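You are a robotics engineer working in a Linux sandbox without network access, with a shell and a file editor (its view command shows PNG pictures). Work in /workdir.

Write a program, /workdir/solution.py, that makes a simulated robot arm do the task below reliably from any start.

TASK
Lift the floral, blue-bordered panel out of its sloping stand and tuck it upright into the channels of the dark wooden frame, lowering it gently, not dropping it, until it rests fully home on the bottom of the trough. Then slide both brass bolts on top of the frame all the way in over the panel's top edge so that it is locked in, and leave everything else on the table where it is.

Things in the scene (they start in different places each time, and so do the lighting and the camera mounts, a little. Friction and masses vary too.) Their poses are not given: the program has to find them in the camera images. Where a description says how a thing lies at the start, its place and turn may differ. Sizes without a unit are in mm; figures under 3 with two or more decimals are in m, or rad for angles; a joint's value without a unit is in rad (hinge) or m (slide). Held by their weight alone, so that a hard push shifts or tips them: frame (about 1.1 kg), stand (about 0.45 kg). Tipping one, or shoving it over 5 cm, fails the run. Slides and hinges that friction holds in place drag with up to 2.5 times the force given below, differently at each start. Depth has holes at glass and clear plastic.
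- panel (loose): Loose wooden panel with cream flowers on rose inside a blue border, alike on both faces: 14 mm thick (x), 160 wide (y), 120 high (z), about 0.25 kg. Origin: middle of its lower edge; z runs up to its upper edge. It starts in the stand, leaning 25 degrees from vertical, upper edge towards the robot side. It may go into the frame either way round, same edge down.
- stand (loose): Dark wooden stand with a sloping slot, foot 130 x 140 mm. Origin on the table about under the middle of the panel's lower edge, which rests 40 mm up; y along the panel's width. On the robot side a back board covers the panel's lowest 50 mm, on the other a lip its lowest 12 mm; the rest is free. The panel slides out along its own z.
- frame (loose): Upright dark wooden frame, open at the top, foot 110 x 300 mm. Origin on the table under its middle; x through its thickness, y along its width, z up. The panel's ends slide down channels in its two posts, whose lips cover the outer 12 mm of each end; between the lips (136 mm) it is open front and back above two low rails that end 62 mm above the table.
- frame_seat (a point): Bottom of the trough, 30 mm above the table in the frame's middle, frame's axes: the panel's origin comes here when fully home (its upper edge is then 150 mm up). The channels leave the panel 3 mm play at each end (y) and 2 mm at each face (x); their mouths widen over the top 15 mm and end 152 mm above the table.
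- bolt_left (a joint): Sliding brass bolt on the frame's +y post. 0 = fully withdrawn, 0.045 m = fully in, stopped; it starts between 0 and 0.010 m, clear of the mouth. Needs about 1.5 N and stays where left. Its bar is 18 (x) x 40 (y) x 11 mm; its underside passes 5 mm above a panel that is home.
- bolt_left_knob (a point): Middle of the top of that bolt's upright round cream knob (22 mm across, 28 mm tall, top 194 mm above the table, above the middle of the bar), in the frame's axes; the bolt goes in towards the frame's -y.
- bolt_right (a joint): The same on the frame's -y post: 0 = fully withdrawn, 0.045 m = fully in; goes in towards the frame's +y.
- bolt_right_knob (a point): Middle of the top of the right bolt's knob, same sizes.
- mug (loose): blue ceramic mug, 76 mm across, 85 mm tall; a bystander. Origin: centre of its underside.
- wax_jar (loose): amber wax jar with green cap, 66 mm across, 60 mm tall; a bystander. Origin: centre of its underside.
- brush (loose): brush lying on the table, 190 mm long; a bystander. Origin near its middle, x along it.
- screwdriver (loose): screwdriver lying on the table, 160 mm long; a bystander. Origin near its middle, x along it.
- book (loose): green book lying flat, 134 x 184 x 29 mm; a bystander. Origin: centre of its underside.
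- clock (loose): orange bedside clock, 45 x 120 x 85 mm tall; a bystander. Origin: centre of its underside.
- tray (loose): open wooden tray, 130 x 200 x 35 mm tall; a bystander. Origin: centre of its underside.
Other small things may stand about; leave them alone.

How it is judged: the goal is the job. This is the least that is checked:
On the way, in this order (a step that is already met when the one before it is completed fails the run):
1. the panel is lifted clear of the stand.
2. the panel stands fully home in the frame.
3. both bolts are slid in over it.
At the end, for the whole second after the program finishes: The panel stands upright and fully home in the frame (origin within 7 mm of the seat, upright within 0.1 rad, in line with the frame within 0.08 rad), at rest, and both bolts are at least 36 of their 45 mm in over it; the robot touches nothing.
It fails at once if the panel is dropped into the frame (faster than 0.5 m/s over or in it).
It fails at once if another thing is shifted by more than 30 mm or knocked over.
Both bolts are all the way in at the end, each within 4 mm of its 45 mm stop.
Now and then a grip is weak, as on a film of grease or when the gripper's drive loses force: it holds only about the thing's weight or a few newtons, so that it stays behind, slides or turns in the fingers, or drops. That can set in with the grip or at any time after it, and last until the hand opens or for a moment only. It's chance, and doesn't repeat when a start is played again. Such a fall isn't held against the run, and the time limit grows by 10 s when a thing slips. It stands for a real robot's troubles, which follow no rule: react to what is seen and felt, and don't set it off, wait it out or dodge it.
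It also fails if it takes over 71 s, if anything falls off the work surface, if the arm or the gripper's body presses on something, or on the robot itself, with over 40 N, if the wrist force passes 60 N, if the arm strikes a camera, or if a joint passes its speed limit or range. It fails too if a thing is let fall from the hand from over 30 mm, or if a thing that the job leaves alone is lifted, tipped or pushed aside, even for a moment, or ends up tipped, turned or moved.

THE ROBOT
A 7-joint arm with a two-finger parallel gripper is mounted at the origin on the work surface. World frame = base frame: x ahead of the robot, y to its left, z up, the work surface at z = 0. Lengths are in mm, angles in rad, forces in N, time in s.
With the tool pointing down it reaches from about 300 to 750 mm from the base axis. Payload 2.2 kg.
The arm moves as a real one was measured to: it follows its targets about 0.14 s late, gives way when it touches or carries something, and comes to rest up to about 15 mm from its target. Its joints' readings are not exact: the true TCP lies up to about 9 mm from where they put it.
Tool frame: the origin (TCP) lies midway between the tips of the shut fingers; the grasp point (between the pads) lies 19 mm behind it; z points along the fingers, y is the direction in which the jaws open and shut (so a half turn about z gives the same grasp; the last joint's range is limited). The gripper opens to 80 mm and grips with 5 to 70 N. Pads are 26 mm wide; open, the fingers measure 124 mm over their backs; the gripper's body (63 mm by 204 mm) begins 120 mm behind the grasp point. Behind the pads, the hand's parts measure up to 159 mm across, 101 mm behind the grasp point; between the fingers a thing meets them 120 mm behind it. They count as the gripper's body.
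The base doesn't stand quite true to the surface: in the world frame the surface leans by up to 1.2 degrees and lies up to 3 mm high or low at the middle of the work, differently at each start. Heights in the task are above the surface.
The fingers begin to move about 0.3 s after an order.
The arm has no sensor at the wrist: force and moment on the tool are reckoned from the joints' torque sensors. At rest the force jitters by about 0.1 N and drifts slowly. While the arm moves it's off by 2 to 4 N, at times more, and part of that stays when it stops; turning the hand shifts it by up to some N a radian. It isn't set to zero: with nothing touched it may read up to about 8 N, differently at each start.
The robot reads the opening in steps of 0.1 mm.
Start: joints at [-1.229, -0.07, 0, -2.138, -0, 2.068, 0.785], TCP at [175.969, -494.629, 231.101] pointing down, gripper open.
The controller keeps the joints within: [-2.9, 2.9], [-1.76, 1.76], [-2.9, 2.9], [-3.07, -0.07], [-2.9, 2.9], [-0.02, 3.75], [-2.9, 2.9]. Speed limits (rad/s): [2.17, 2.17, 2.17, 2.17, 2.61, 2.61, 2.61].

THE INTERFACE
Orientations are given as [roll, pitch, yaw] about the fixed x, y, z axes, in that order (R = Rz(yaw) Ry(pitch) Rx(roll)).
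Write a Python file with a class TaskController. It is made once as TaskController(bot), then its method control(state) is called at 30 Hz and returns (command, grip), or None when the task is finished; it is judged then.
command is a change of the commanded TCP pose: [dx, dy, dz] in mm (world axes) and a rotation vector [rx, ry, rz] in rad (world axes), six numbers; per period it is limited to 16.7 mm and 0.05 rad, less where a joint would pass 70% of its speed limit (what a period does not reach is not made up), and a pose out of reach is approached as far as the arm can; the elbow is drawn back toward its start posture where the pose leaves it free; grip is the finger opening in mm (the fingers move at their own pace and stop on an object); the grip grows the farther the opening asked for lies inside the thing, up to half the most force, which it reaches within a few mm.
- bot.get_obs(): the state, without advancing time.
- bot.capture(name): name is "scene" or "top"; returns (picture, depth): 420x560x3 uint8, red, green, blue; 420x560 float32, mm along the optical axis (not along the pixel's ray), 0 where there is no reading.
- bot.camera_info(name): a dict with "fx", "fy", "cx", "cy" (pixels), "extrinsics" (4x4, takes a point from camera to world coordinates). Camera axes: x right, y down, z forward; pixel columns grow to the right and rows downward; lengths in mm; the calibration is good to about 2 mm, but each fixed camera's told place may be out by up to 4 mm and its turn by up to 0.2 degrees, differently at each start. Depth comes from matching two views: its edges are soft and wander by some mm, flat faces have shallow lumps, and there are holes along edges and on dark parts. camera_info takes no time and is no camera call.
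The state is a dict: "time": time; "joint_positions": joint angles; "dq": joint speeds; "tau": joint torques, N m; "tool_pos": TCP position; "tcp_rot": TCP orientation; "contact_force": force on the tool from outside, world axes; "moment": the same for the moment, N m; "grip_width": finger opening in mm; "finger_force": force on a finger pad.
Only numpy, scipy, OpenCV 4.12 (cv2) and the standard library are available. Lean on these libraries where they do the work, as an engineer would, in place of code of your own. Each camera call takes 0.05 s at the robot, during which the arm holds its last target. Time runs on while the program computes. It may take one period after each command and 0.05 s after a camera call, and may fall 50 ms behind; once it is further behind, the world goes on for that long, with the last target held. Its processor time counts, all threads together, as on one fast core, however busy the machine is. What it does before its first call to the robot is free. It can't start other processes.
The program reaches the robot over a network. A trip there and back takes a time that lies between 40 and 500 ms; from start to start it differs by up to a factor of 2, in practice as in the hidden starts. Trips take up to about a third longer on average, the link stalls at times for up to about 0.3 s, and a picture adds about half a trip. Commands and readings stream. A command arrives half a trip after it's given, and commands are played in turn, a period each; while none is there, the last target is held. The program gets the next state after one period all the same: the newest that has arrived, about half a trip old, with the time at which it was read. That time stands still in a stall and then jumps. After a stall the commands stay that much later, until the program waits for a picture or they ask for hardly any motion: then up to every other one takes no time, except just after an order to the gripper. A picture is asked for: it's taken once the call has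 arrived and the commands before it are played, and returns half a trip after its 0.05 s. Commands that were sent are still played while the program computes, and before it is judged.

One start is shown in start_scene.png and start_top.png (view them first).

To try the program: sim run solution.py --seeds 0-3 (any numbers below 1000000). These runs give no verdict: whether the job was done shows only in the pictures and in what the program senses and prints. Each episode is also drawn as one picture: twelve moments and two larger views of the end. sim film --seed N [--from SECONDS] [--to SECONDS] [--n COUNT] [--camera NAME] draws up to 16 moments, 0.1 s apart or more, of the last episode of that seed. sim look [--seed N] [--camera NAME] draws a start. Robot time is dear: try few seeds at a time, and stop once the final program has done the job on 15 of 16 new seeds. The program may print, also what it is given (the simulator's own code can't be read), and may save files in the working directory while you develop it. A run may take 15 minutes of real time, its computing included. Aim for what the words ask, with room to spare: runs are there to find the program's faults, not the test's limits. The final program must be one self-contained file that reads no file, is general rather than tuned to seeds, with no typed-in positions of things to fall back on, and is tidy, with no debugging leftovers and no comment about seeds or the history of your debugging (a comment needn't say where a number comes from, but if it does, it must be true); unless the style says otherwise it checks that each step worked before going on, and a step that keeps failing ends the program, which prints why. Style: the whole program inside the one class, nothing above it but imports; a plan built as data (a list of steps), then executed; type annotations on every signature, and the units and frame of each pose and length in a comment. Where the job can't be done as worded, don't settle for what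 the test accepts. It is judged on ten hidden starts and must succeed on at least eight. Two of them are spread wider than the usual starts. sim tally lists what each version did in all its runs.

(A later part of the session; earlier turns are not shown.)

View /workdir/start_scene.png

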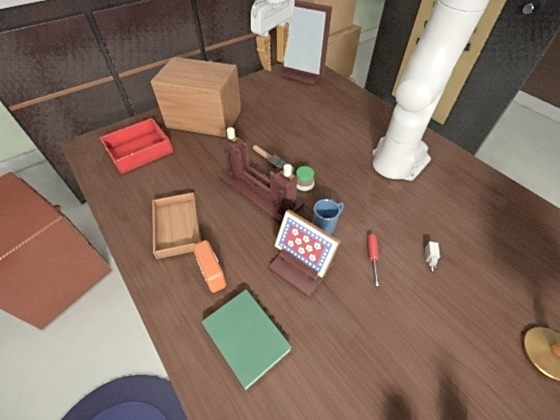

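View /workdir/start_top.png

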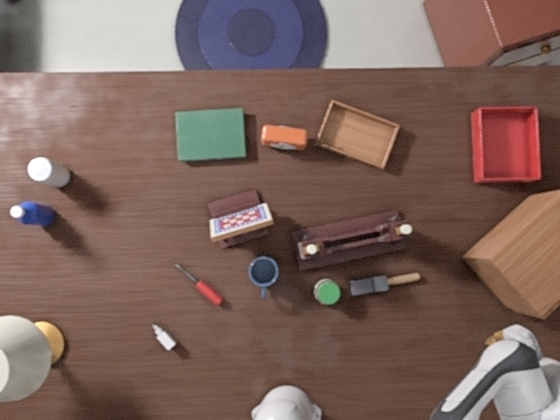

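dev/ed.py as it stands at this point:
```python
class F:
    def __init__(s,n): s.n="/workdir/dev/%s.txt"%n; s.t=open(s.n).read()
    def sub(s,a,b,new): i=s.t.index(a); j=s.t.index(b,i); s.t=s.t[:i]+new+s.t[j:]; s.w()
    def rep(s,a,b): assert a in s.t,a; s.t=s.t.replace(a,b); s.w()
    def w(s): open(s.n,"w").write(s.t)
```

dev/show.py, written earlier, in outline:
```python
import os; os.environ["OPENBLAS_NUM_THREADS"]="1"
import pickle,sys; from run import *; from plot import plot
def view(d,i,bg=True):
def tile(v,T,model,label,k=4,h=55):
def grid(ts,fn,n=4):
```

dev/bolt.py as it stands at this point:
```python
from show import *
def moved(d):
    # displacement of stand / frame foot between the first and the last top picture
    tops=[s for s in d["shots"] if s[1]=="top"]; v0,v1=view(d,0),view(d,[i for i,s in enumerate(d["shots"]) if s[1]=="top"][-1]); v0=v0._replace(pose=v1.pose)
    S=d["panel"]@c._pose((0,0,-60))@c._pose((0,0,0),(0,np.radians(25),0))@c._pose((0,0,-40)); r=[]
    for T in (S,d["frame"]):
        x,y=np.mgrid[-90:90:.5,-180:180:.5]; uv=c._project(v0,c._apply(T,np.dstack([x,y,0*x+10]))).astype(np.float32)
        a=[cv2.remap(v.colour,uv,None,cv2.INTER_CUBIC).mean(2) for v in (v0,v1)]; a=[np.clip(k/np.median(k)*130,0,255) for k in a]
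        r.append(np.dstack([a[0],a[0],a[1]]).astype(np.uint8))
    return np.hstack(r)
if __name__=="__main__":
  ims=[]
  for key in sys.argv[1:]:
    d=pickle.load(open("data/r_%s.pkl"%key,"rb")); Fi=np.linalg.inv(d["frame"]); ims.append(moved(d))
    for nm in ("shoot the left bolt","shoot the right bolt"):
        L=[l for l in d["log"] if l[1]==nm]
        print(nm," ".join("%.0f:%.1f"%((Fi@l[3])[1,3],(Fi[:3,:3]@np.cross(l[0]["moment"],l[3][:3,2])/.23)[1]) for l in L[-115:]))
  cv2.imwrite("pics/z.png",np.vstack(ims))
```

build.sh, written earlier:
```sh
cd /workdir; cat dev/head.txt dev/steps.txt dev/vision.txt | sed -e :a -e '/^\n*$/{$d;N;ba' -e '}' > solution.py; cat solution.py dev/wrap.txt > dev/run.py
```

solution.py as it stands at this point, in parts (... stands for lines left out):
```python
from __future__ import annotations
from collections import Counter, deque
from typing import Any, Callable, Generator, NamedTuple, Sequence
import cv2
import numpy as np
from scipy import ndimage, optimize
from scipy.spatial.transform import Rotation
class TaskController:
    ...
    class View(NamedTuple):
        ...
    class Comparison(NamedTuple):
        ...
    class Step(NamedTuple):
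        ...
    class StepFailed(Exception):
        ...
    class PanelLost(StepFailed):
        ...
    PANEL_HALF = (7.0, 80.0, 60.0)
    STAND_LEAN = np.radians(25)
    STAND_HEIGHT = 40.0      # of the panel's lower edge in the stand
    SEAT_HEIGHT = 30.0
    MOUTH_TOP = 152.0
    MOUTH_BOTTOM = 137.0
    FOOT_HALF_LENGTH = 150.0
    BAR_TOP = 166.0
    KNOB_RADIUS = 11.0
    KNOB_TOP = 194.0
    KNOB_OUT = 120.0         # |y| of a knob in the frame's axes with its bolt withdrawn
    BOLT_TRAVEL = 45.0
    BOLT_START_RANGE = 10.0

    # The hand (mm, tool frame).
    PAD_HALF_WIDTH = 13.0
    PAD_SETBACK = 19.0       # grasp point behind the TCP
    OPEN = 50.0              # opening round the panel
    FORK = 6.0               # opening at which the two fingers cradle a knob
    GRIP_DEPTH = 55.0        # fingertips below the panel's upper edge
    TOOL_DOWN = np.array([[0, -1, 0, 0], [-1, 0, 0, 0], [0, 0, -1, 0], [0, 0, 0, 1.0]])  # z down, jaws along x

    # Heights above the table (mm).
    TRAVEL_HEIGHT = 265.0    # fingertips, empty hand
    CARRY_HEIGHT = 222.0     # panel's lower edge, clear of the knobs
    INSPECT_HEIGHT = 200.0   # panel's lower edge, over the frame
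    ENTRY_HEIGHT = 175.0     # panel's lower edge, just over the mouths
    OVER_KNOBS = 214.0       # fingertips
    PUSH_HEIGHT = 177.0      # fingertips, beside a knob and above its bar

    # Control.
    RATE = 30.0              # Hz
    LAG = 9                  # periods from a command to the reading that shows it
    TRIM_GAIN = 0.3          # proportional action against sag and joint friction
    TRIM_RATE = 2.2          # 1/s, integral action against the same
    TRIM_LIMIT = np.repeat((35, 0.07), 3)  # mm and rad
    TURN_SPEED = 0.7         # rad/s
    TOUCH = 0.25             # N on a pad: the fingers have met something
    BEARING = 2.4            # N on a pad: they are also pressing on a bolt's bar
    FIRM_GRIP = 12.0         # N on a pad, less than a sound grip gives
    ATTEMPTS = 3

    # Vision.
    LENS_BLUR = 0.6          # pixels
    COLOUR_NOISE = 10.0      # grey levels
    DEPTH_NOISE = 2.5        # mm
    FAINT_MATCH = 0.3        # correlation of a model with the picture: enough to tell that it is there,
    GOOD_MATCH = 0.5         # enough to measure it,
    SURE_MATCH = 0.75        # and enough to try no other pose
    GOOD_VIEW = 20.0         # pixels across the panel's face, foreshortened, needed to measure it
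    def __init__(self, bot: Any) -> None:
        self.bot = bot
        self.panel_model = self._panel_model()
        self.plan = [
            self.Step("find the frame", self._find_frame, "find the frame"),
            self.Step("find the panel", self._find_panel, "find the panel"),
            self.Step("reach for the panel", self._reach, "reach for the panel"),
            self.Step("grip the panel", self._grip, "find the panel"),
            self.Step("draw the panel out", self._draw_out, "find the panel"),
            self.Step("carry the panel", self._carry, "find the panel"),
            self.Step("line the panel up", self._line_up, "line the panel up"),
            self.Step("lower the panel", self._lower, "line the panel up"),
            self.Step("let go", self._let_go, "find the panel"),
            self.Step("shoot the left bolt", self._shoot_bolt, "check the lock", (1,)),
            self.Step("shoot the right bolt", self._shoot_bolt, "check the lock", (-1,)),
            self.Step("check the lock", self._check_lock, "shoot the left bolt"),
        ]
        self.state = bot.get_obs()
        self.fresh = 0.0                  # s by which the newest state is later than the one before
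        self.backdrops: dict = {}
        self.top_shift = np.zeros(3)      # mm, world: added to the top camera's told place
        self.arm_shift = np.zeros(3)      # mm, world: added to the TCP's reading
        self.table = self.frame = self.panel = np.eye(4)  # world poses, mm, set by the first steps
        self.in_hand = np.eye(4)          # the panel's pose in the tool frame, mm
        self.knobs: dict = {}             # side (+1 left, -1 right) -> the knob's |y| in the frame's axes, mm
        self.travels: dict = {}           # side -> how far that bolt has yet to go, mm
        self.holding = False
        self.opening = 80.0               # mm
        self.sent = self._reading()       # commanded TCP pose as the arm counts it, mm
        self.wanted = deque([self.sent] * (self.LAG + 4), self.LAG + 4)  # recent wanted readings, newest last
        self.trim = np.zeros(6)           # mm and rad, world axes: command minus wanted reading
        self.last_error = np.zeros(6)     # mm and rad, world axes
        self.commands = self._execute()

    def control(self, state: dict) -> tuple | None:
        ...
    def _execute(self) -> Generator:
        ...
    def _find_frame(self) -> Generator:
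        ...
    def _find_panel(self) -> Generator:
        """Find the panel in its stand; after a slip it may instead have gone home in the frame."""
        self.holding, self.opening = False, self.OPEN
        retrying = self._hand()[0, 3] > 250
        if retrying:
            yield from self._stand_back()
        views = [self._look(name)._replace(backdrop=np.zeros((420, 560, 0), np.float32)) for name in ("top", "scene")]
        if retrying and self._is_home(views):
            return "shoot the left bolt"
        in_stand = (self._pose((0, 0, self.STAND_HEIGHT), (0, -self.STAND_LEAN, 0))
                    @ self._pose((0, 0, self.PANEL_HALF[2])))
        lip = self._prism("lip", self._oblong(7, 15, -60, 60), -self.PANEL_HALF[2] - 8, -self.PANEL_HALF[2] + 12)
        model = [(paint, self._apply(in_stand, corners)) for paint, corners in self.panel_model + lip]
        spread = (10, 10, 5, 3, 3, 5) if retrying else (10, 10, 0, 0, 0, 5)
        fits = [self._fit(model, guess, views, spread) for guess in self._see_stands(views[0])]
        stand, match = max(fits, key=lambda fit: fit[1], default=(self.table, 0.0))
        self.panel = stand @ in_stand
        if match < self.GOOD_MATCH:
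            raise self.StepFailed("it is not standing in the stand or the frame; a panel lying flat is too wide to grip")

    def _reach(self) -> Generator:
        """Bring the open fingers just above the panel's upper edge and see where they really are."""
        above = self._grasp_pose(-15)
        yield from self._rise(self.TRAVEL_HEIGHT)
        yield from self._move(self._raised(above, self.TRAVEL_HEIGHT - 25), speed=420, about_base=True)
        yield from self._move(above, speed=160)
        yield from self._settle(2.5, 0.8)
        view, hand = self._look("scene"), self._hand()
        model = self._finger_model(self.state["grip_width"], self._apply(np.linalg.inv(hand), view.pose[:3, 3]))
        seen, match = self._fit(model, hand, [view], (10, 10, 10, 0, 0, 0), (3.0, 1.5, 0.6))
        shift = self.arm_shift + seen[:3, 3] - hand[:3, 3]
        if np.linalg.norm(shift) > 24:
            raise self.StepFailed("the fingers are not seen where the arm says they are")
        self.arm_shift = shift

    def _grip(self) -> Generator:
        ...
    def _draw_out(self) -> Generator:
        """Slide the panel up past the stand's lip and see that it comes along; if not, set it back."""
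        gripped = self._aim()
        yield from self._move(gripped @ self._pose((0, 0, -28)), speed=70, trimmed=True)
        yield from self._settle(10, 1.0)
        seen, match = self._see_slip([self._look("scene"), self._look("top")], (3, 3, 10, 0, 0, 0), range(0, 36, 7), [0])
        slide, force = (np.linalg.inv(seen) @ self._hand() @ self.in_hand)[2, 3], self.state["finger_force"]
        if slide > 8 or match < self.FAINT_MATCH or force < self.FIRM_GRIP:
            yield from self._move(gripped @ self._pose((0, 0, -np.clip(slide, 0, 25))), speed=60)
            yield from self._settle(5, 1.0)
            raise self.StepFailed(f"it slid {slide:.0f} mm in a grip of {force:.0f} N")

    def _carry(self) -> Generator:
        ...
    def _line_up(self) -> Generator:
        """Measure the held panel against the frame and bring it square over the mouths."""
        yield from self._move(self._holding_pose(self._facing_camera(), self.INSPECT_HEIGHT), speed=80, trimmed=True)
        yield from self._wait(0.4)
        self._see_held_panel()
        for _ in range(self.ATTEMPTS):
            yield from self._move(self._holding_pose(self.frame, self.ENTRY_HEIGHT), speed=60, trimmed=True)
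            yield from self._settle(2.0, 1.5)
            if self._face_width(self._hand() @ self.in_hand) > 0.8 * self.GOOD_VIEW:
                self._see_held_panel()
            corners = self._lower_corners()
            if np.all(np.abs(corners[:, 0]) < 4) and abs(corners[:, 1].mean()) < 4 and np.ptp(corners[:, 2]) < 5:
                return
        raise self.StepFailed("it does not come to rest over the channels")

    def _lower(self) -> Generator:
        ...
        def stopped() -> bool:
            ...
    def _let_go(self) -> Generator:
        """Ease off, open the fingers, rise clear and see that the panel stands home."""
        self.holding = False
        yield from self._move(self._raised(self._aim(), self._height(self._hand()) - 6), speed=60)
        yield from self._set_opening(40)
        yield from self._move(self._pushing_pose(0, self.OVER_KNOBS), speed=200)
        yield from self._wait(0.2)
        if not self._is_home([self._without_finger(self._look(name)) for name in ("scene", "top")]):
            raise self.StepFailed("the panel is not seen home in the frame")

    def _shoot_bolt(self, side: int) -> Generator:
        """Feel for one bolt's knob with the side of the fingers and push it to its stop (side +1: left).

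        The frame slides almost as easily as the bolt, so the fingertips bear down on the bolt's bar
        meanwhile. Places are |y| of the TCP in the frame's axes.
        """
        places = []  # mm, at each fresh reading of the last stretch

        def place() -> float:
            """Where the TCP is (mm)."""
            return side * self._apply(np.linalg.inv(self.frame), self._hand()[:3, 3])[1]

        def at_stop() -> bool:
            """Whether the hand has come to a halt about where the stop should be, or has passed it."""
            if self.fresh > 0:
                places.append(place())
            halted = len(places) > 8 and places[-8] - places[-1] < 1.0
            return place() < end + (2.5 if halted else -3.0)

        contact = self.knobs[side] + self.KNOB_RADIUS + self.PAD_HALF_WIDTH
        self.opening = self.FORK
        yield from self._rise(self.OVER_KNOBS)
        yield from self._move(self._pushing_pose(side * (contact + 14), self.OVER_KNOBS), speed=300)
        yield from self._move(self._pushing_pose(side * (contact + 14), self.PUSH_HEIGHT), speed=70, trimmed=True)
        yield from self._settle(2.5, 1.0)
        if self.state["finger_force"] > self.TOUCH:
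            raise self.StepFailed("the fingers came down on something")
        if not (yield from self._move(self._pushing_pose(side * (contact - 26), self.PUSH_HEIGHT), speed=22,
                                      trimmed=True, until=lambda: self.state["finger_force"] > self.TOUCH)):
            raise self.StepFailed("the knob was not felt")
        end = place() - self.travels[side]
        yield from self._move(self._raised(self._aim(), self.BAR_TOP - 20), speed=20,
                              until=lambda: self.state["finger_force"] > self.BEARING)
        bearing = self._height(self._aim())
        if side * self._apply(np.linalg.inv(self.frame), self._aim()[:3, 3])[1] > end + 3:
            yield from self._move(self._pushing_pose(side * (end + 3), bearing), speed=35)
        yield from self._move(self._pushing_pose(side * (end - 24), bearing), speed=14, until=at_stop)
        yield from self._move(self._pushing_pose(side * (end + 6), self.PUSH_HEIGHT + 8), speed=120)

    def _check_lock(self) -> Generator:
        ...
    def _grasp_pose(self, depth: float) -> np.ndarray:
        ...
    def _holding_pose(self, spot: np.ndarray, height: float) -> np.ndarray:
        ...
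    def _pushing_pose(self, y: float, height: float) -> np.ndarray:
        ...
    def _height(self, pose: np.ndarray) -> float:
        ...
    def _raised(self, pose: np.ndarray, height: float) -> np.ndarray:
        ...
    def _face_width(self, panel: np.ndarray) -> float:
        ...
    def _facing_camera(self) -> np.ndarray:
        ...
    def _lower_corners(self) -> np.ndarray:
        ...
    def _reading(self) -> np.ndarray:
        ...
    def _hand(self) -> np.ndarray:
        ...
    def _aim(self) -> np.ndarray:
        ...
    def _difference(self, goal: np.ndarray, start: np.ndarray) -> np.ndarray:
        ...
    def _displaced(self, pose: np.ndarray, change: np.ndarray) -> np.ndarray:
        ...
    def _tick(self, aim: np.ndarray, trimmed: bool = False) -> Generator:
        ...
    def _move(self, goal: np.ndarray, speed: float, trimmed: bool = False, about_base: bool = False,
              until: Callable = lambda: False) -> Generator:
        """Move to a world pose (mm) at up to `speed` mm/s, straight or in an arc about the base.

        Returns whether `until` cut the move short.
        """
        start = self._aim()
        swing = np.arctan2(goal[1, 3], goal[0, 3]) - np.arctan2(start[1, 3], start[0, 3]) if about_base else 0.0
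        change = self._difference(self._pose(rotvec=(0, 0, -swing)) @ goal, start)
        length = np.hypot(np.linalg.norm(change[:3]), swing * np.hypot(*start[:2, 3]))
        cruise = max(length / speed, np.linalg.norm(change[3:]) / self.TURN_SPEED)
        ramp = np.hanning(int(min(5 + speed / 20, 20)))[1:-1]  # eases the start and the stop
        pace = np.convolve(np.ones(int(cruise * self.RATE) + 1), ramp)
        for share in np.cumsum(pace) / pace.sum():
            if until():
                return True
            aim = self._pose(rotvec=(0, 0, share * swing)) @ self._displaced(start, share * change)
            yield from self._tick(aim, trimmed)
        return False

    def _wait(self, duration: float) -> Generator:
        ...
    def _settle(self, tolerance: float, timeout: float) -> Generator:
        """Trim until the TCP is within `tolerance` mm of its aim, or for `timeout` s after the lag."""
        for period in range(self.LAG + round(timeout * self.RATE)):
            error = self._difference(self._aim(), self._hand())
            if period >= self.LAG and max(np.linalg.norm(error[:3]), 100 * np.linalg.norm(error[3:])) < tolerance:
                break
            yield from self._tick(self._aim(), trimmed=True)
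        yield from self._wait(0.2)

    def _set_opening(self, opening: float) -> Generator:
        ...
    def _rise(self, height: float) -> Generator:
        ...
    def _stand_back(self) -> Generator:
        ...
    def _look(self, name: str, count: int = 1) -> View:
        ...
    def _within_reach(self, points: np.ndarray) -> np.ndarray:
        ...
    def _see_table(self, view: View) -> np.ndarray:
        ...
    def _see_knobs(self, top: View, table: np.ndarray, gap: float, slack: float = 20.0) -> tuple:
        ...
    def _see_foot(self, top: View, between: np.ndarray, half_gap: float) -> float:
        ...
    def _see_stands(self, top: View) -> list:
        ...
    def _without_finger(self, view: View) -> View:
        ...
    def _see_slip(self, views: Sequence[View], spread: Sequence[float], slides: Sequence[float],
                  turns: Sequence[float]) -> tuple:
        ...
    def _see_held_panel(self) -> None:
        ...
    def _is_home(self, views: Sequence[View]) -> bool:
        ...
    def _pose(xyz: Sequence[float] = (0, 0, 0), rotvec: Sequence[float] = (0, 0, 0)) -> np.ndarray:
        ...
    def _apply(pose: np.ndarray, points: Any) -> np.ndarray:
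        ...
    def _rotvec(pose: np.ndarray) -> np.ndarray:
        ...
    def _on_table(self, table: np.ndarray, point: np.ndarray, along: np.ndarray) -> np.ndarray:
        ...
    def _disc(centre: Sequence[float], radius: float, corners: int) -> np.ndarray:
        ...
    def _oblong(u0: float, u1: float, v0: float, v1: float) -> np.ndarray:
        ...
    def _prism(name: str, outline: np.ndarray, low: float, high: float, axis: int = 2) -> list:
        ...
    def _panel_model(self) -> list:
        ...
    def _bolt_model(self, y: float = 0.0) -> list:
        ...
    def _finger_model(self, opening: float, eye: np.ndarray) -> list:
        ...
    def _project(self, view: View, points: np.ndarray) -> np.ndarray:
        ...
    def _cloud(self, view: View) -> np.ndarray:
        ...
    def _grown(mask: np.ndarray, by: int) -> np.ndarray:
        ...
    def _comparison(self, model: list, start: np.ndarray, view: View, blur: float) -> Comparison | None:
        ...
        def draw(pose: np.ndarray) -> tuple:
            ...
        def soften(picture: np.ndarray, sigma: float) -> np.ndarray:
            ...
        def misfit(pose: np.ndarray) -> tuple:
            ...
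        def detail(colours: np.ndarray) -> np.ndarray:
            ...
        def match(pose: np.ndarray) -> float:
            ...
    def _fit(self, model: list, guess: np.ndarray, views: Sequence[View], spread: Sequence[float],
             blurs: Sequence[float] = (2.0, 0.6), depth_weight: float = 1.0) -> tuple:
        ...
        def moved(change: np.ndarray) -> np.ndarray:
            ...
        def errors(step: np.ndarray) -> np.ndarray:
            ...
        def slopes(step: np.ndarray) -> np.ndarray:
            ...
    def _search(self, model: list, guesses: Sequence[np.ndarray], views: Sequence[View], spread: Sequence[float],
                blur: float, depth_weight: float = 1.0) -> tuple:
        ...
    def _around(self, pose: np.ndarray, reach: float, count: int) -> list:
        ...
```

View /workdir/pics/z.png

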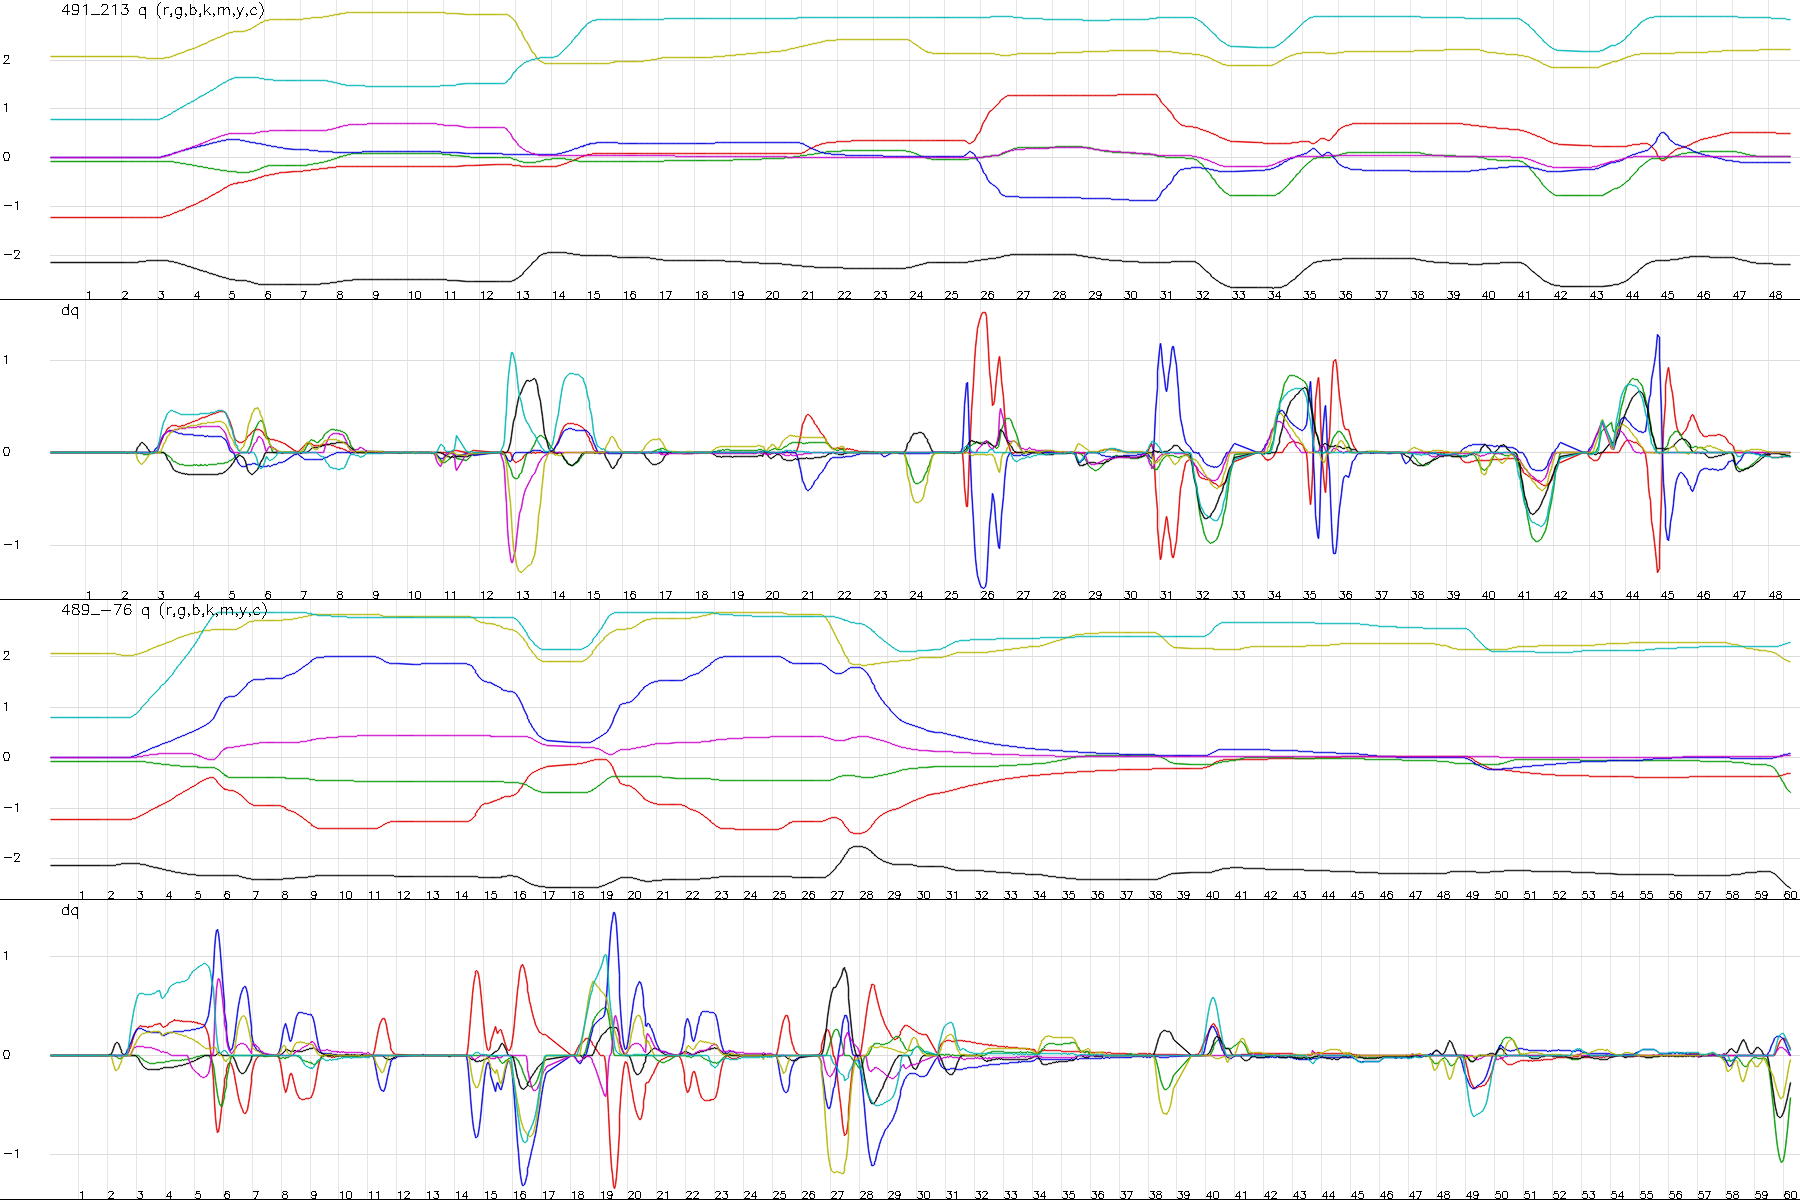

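```bash
cd /workdir/dev; python3 - <<'E'
from ed import F
h=F("head")
h.sub("    TOOL_DOWN =","\n    # Heights above",'''    # The tool pointing down with its jaws along x, in the half turn that keeps the last joint mid-range.
    TOOL_DOWN = np.array([[0, 1, 0, 0], [1, 0, 0, 0], [0, 0, -1, 0], [0, 0, 0, 1.0]])
''')
h.rep("np.repeat((35, 0.07), 3)","np.repeat((45, 0.09), 3)")
h.rep("    FIRM_GRIP = 12.0         # N on a pad, less than a sound grip gives","    FIRM_GRIP = 30.0         # N on a pad; a sound grip gives 35")
h.rep("        self.holding = False","        self.has_reached = False          # whether the arm has left its start and may be in the way\n        self.holding = False")
s=F("steps")
s.rep("        retrying = self._hand()[0, 3] > 250\n","        retrying = self.has_reached\n")
s.rep("        above = self._grasp_pose(-15)\n","        self.has_reached, above = True, self._grasp_pose(-15)\n")
s.rep("""        yield from self._move(above, speed=160)
        yield from self._settle(2.5, 0.8)
""","""        yield from self._settle(20, 1.5)
        yield from self._move(above, speed=160)
        yield from self._settle(4, 0.8)
        yield from self._wait(0.2)
""")
s.rep("""        yield from self._move(gripped @ self._pose((0, 0, -28)), speed=70, trimmed=True)
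        yield from self._settle(10, 1.0)
""","""        if not (yield from self._move(gripped @ self._pose((0, 0, -28)), speed=70, trimmed=True,
                                      until=lambda: self.state["finger_force"] < self.FIRM_GRIP)):
            yield from self._settle(10, 1.0)
        yield from self._wait(0.2)
""")
s.rep("""            yield from self._move(gripped @ self._pose((0, 0, -np.clip(slide, 0, 25))), speed=60)
""","""            # Two millimetres towards the back board, so that the lower edge misses the lip.
            yield from self._move(gripped @ self._pose((0, -2, -np.clip(slide, 0, 25))), speed=50, trimmed=True)
""")
s.rep("""            yield from self._settle(2.0, 1.5)
            if self._face_width(self._hand() @ self.in_hand) > 0.8 * self.GOOD_VIEW:
""","""            yield from self._settle(2.0, 1.5)
            if self._face_width(self._hand() @ self.in_hand) > 0.8 * self.GOOD_VIEW:
                yield from self._wait(0.2)
""")
s.rep("""self.OVER_KNOBS), speed=300)
""","""self.OVER_KNOBS), speed=300)
        yield from self._settle(10, 1.5)
""")
s.rep("""            yield from self._tick(self._aim(), trimmed=True)
        yield from self._wait(0.2)
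""","""            yield from self._tick(self._aim(), trimmed=True)
""")
s.rep("        cruise = max(length / speed, np.linalg.norm(change[3:]) / self.TURN_SPEED)","""        turn = np.linalg.norm(change[3:]) + abs(swing)
        cruise = max(length / speed, turn / (self.SWING_SPEED if about_base else self.TURN_SPEED))""")
h=F("head"); h.rep("    TURN_SPEED = 0.7         # rad/s\n","    TURN_SPEED = 0.7         # rad/s of the hand\n    SWING_SPEED = 1.2        # rad/s of the hand in an arc about the base\n")
E
cd ..; sh dev/build.sh; cat > dev/f.sh <<'E'
grep -v "^    [0-9.]* > \(find\|carry\|grip\|let\|draw\)\|printed:\|drawn, pic\|foot\|search q.*cpu" 
E
sim run dev/run.py --seeds 7,9,10,11,0 2>&1 | sh dev/f.sh
```

```text
seed 7: ran (68.83 s, 2.82 s of it while the program computed)
  peaks (forces smoothed over 0.04 s; joint_speed as a share of its limit): {'wrist_N': 7.68, 'joint_speed': 0.49}
         knobs half gap 116.4 [496.4 217.4   0.6   0.9  -0.7  -6.7]
         fit panel q 0.90 [-1.4  2.   0.  -0.   0.   0.1] cpu 0.15 view 14
    1.9 > reach for the panel
         fit fin q 0.40 [ 2.3 -6.8 -0.6 -0.   0.  -0. ] cpu 0.11 
         fit panel q 0.88 [ 1.9  1.   1.3  0.  -0.   0. ] cpu 0.12 view 35
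    16.0 > line the panel up
         fit panel q 0.77 [1.9 2.5 3.3 0.1 0.4 0.1] cpu 0.18 view 30
         corners [ -2.3  83.2 212.8  -2.4 -76.8 211. ] shift [-5.7  3.4  1. ] inhand [-0.2 -0.1 -4.4  0.1  0.5  0.2]
         fit panel q 0.76 [ 0.4 -0.1  1.2 -0.3  0.4  0.2] cpu 0.14 view 28
         corners [ -0.5  79.4 177.    0.  -80.6 177.9] shift [-5.2  3.3  2.2] inhand [-0.3 -0.2 -4.4 -0.3  0.8  0.4]
    19.1 > lower the panel
         lowered [  1.8  82.   33.5   1.6 -78.   33.1]
         fit panel q 0.79 [-0.6  0.4  0.2 -0.   0.   0. ] cpu 0.07 view 20
    26.0 > shoot the left bolt
    34.6 > shoot the right bolt
    43.1 > check the lock
         knobs half gap 76.0 [-0.1 -7.  -0.  -0.   0.   0.3]
         fit panel q 0.67 [ 0.1 -9.8 -0.4  0.   0.   0. ] cpu 0.15 view 20
    46.1 s: could not check the lock: the panel is not seen home in the frame
         fit panel q 0.64 [-0.  -8.1  1.4  0.   0.   0. ] cpu 0.12 view 20
    48.3 > shoot the left bolt
    53.3 > shoot the right bolt
    59.8 > check the lock
         knobs half gap 76.3 [-0.  -6.8  0.  -0.  -0.   0. ]
         fit panel q 0.67 [-0.  -9.3  0.1 -0.  -0.   0. ] cpu 0.12 view 20
    62.7 s: could not check the lock: the panel is not seen home in the frame
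         fit panel q 0.63 [ 0.1 -9.4  2.  -0.  -0.   0. ] cpu 0.17 view 20
    64.8 s: could not find the panel: it is not standing in the stand or the frame; a panel lying flat is too wide to grip
         fit panel q 0.63 [ 0.1 -9.1  1.2 -0.  -0.   0. ] cpu 0.11 view 20
    66.1 s: could not find the panel: it is not standing in the stand or the frame; a panel lying flat is too wide to grip
         fit panel q 0.65 [ 0.  -9.7  0.3 -0.  -0.   0. ] cpu 0.10 view 20
    67.3 s: could not find the panel: it is not standing in the stand or the frame; a panel lying flat is too wide to grip
    Stopping: this step keeps failing.
    saved 492_212
seed 9: ran (48.4 s, 1.88 s of it while the program computed)
  peaks (forces smoothed over 0.04 s; joint_speed as a share of its limit): {'wrist_N': 10.9, 'joint_speed': 0.54}
         knobs half gap 110.6 [641.  168.  -10.4  -0.4   0.6   7.4]
         fit panel q 0.92 [ 2.9 -2.3  0.  -0.  -0.  -0.3] cpu 0.13 view 7
    2.0 > reach for the panel
         fit fin q 0.42 [ 6.6 -5.5  0.4  0.   0.  -0. ] cpu 0.10 
         fit panel q 0.91 [ 1.  -0.6 -0.7 -0.  -0.  -0. ] cpu 0.12 view 27
    16.6 > line the panel up
         fit panel q 0.81 [1.3 1.1 3.3 0.1 0.7 0.2] cpu 0.12 view 24
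         corners [ -2.7  78.4 207.8  -1.7 -81.6 208.6] shift [-4.4  7.4  0.6] inhand [-0.3 -0.1 -5.5  0.   0.8  0.3]
         fit panel q 0.88 [-0.2 -0.5 -0.2 -0.1 -0.   0. ] cpu 0.18 view 22
         corners [  1.2  78.9 173.8   0.7 -81.1 174.5] shift [-4.6  6.9  0.4] inhand [-0.3 -0.1 -5.5 -0.   0.8  0.3]
    19.6 > lower the panel
         lowered [  1.1  80.8  31.4   0.5 -79.2  31.1]
         fit panel q 0.87 [ 0.2  0.4 -0.2 -0.  -0.  -0. ] cpu 0.07 view 16
    27.0 > shoot the left bolt
    34.9 > shoot the right bolt
    43.6 > check the lock
         knobs half gap 75.3 [ 0.2  0.1  0.  -0.  -0.  -0.1]
         fit panel q 0.81 [ 0. -0. -0. -0.  0.  0.] cpu 0.05 view 16
    47.0 s: the panel is home and both bolts are in.
    saved 631_169
seed 10: ran (60.27 s, 2.76 s of it while the program computed)
  peaks (forces smoothed over 0.04 s; joint_speed as a share of its limit): {'wrist_N': 8.58, 'joint_speed': 0.52}
         knobs half gap 114.4 [546.1 277.2  -1.    0.5   0.7   3.4]
         fit panel q 0.91 [-0.6  1.4 -0.   0.   0.   0.7] cpu 0.11 view 19
    1.8 > reach for the panel
         fit fin q 0.31 [ 4.2  0.5  0.3 -0.  -0.   0. ] cpu 0.10 
         fit panel q 0.78 [ 0.1 -0.8 -1.1 -0.   0.  -0. ] cpu 0.24 view 34
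    11.9 s: could not draw the panel out: it slid 1 mm in a grip of 8 N
         fit panel q 0.87 [-16.8 -13.5 -92.8  -0.    0.   -0. ] cpu 0.19 view 16
         fit panel q 0.93 [-0.9 -2.2 -0.5  0.4 -0.  -0.7] cpu 0.26 view 19
    16.4 > reach for the panel
         fit fin q 0.45 [ 0.2  0.3  0.3 -0.   0.  -0. ] cpu 0.08 
         fit panel q 0.93 [-0.5 -1.5 -0.5 -0.   0.  -0. ] cpu 0.14 view 35
    29.1 > line the panel up
         fit panel q 0.82 [-0.4  2.9  3.6 -0.7  0.4  0.7] cpu 0.25 view 29
         corners [ -0.6  80.1 203.1   0.9 -79.8 206.1] shift [-2.   7.5  3.4] inhand [-0.2  0.2 -5.9 -0.6  0.5  0.7]
         fit panel q 0.83 [-0.5 -0.5 -0.8  0.  -0.6 -1.1] cpu 0.14 view 28
         corners [  2.7  78.8 175.   -2.  -81.2 175.7] shift [-2.7  7.   2.6] inhand [ 0.1  0.2 -5.9 -0.6 -0.2 -0.4]
    32.0 > lower the panel
         lowered [  1.5  81.6  32.6   1.9 -78.4  32. ]
         fit panel q 0.81 [ 1.3  0.8  1.  -0.   0.  -0. ] cpu 0.06 view 19
    39.3 > shoot the left bolt
    46.9 > shoot the right bolt
    55.7 > check the lock
         knobs half gap 75.5 [ 1.3  3.1 -0.  -0.   0.   0.1]
         fit panel q 0.72 [ 0.4  1.9  0.3 -0.   0.  -0. ] cpu 0.08 view 19
    58.8 s: the panel is home and both bolts are in.
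    saved 548_274
seed 11: ran (48.68 s, 1.73 s of it while the program computed)
  peaks (forces smoothed over 0.04 s; joint_speed as a share of its limit): {'wrist_N': 7.37, 'joint_speed': 0.53}
         knobs half gap 118.7 [613.1 154.7  -2.   -0.4  -0.4  -8.4]
         fit panel q 0.87 [-1.8  0.2  0.   0.   0.  -1.7] cpu 0.13 view 9
    2.1 > reach for the panel
         fit fin q 0.42 [ 2.4 -3.3 -1.1 -0.  -0.  -0. ] cpu 0.12 
         fit panel q 0.89 [ 1.8  0.5  1.8  0.  -0.   0. ] cpu 0.14 view 26
    16.8 > line the panel up
         fit panel q 0.76 [ 0.8  2.4  2.3 -0.   1.  -0.2] cpu 0.12 view 19
         corners [-16.8  80.  198.7  16.  -76.6 199.3] shift [-3.8  5.1  1.9] inhand [-0.4  0.6 -2.8  0.   1.  -0.1]
    19.8 > lower the panel
         lowered [  2.3  81.9  32.6   2.6 -78.1  31.8]
         fit panel q 0.52 [1.  0.3 0.4 0.  0.  0. ] cpu 0.07 view 10
    27.2 > shoot the left bolt
    35.5 > shoot the right bolt
    43.8 > check the lock
         knobs half gap 74.6 [ 1.8 -5.3  0.   0.   0.   0.1]
         fit panel q 0.53 [ 0.4 -6.4 -2.8 -0.   0.  -0. ] cpu 0.10 view 10
    47.2 s: the panel is home and both bolts are in.
    saved 618_153
seed 0: ran (55.24 s, 1.77 s of it while the program computed)
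  peaks (forces smoothed over 0.04 s; joint_speed as a share of its limit): {'wrist_N': 10.99, 'joint_speed': 0.54}
         knobs half gap 116.2 [539.4 -81.8   2.3   0.7   0.1 -12.3]
         fit panel q 0.89 [ 0.8  4.6  0.   0.  -0.   0.2] cpu 0.14 view 17
    1.5 > reach for the panel
         fit fin q 0.85 [ 5.  -5.9 -1.9  0.   0.   0. ] cpu 0.08 
         fit panel q 0.88 [ 2.1  0.2 -0.7  0.   0.   0. ] cpu 0.17 view 42
    15.7 > line the panel up
         fit panel q 0.79 [6.2 3.7 0.4 0.7 0.4 0.5] cpu 0.16 view 19
         corners [-15.4  80.6 203.9  26.7 -73.7 203.1] shift [-3.1  4.9 -0.4] inhand [-0.1 -0.3 -4.8  0.6  0.3  0.5]
    18.8 > lower the panel
         lowered [  2.   78.8  29.3   2.  -81.2  30.2]
         fit panel q 0.74 [-2.1  0.5  2.7 -0.   0.  -0. ] cpu 0.06 view 8
    26.2 > shoot the left bolt
    35.6 > shoot the right bolt
    45.8 > check the lock
         knobs half gap 75.0 [ 0.6 -0.6  0.  -0.   0.  -0.3]
         fit panel q 0.67 [ -2.6 -11.2  -0.1   0.    0.    0. ] cpu 0.14 view 8
    48.9 s: could not check the lock: the panel is not seen home in the frame
         fit panel q 0.64 [ -2.6 -10.4  -0.    0.    0.    0. ] cpu 0.08 view 8
    51.2 s: could not find the panel: it is not standing in the stand or the frame; a panel lying flat is too wide to grip
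         fit panel q 0.65 [ -2.6 -10.9  -1.3   0.    0.    0. ] cpu 0.10 view 8
    52.5 s: could not find the panel: it is not standing in the stand or the frame; a panel lying flat is too wide to grip
         fit panel q 0.66 [ -2.5 -11.   -1.    0.    0.    0. ] cpu 0.12 view 8
    53.7 s: could not find the panel: it is not standing in the stand or the frame; a panel lying flat is too wide to grip
    Stopping: this step keeps failing.
    saved 530_-89
5 run
```

```bash
cd /workdir; cat > dev/bolt2.py <<'E'
from show import *
from bolt import moved
rows=[];ims=[]
for key in sys.argv[1:]:
    d=pickle.load(open("data/r_%s.pkl"%key,"rb")); Fi=np.linalg.inv(d["frame"]); r=[]; ims.append(moved(d))
    T=[f for f in d["fits"] if f[0]=="find the frame"]
    for nm,sd in (("shoot the left bolt",1),("shoot the right bolt",-1)):
        idx=[i for i,l in enumerate(d["log"]) if l[1]==nm]; idx=[i for k,i in enumerate(idx) if i-idx[0]==k]
        i0=[i for i in idx if d["log"][i][0]["finger_force"]>.25][0]; L=d["log"][i0-10:idx[-1]+10]
        t=np.array([l[0]["time"] for l in L]); h=np.array([(Fi@l[3])[:3,3] for l in L]); a=np.array([(Fi@l[2])[:3,3] for l in L]); y0=sd*h[10,1]
        print(key,nm,"onset %.1f min %.1f travel %.1f"%(y0,(sd*h[:,1]).min(),y0-(sd*h[:,1]).min()),"z bar %.1f"%np.median(h[60:-15,2]))
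        plot(t,[(key+" r:hand g:aim b:ff*5 k:z-150 m:x",np.c_[y0-sd*h[:,1],y0-sd*a[:,1],[5*l[0]["finger_force"] for l in L],h[:,2]-150,h[:,0]])],"/tmp/a.png",W=900,H=380); r.append(cv2.imread("/tmp/a.png"))
    rows.append(np.hstack(r))
cv2.imwrite("pics/z.png",np.vstack(rows)); cv2.imwrite("pics/z2.png",np.vstack(ims))
E
python3 dev/bolt2.py 492_212 618_153 548_274 530_-89
```

View /workdir/pics/z.png

View /workdir/pics/z2.png

```text
492_212 shoot the left bolt onset 142.6 min 91.7 travel 50.9 z bar 174.0
492_212 shoot the right bolt onset 146.3 min 104.5 travel 41.8 z bar 173.7
618_153 shoot the left bolt onset 141.6 min 91.7 travel 49.9 z bar 170.7
618_153 shoot the right bolt onset 149.3 min 101.9 travel 47.4 z bar 169.9
548_274 shoot the left bolt onset 138.3 min 100.0 travel 38.3 z bar 171.7
548_274 shoot the right bolt onset -100.9 min -101.4 travel 0.6 z bar 176.5
530_-89 shoot the left bolt onset 144.7 min 97.5 travel 47.2 z bar 162.0
530_-89 shoot the right bolt onset -97.9 min -105.5 travel 7.6 z bar 174.0
```

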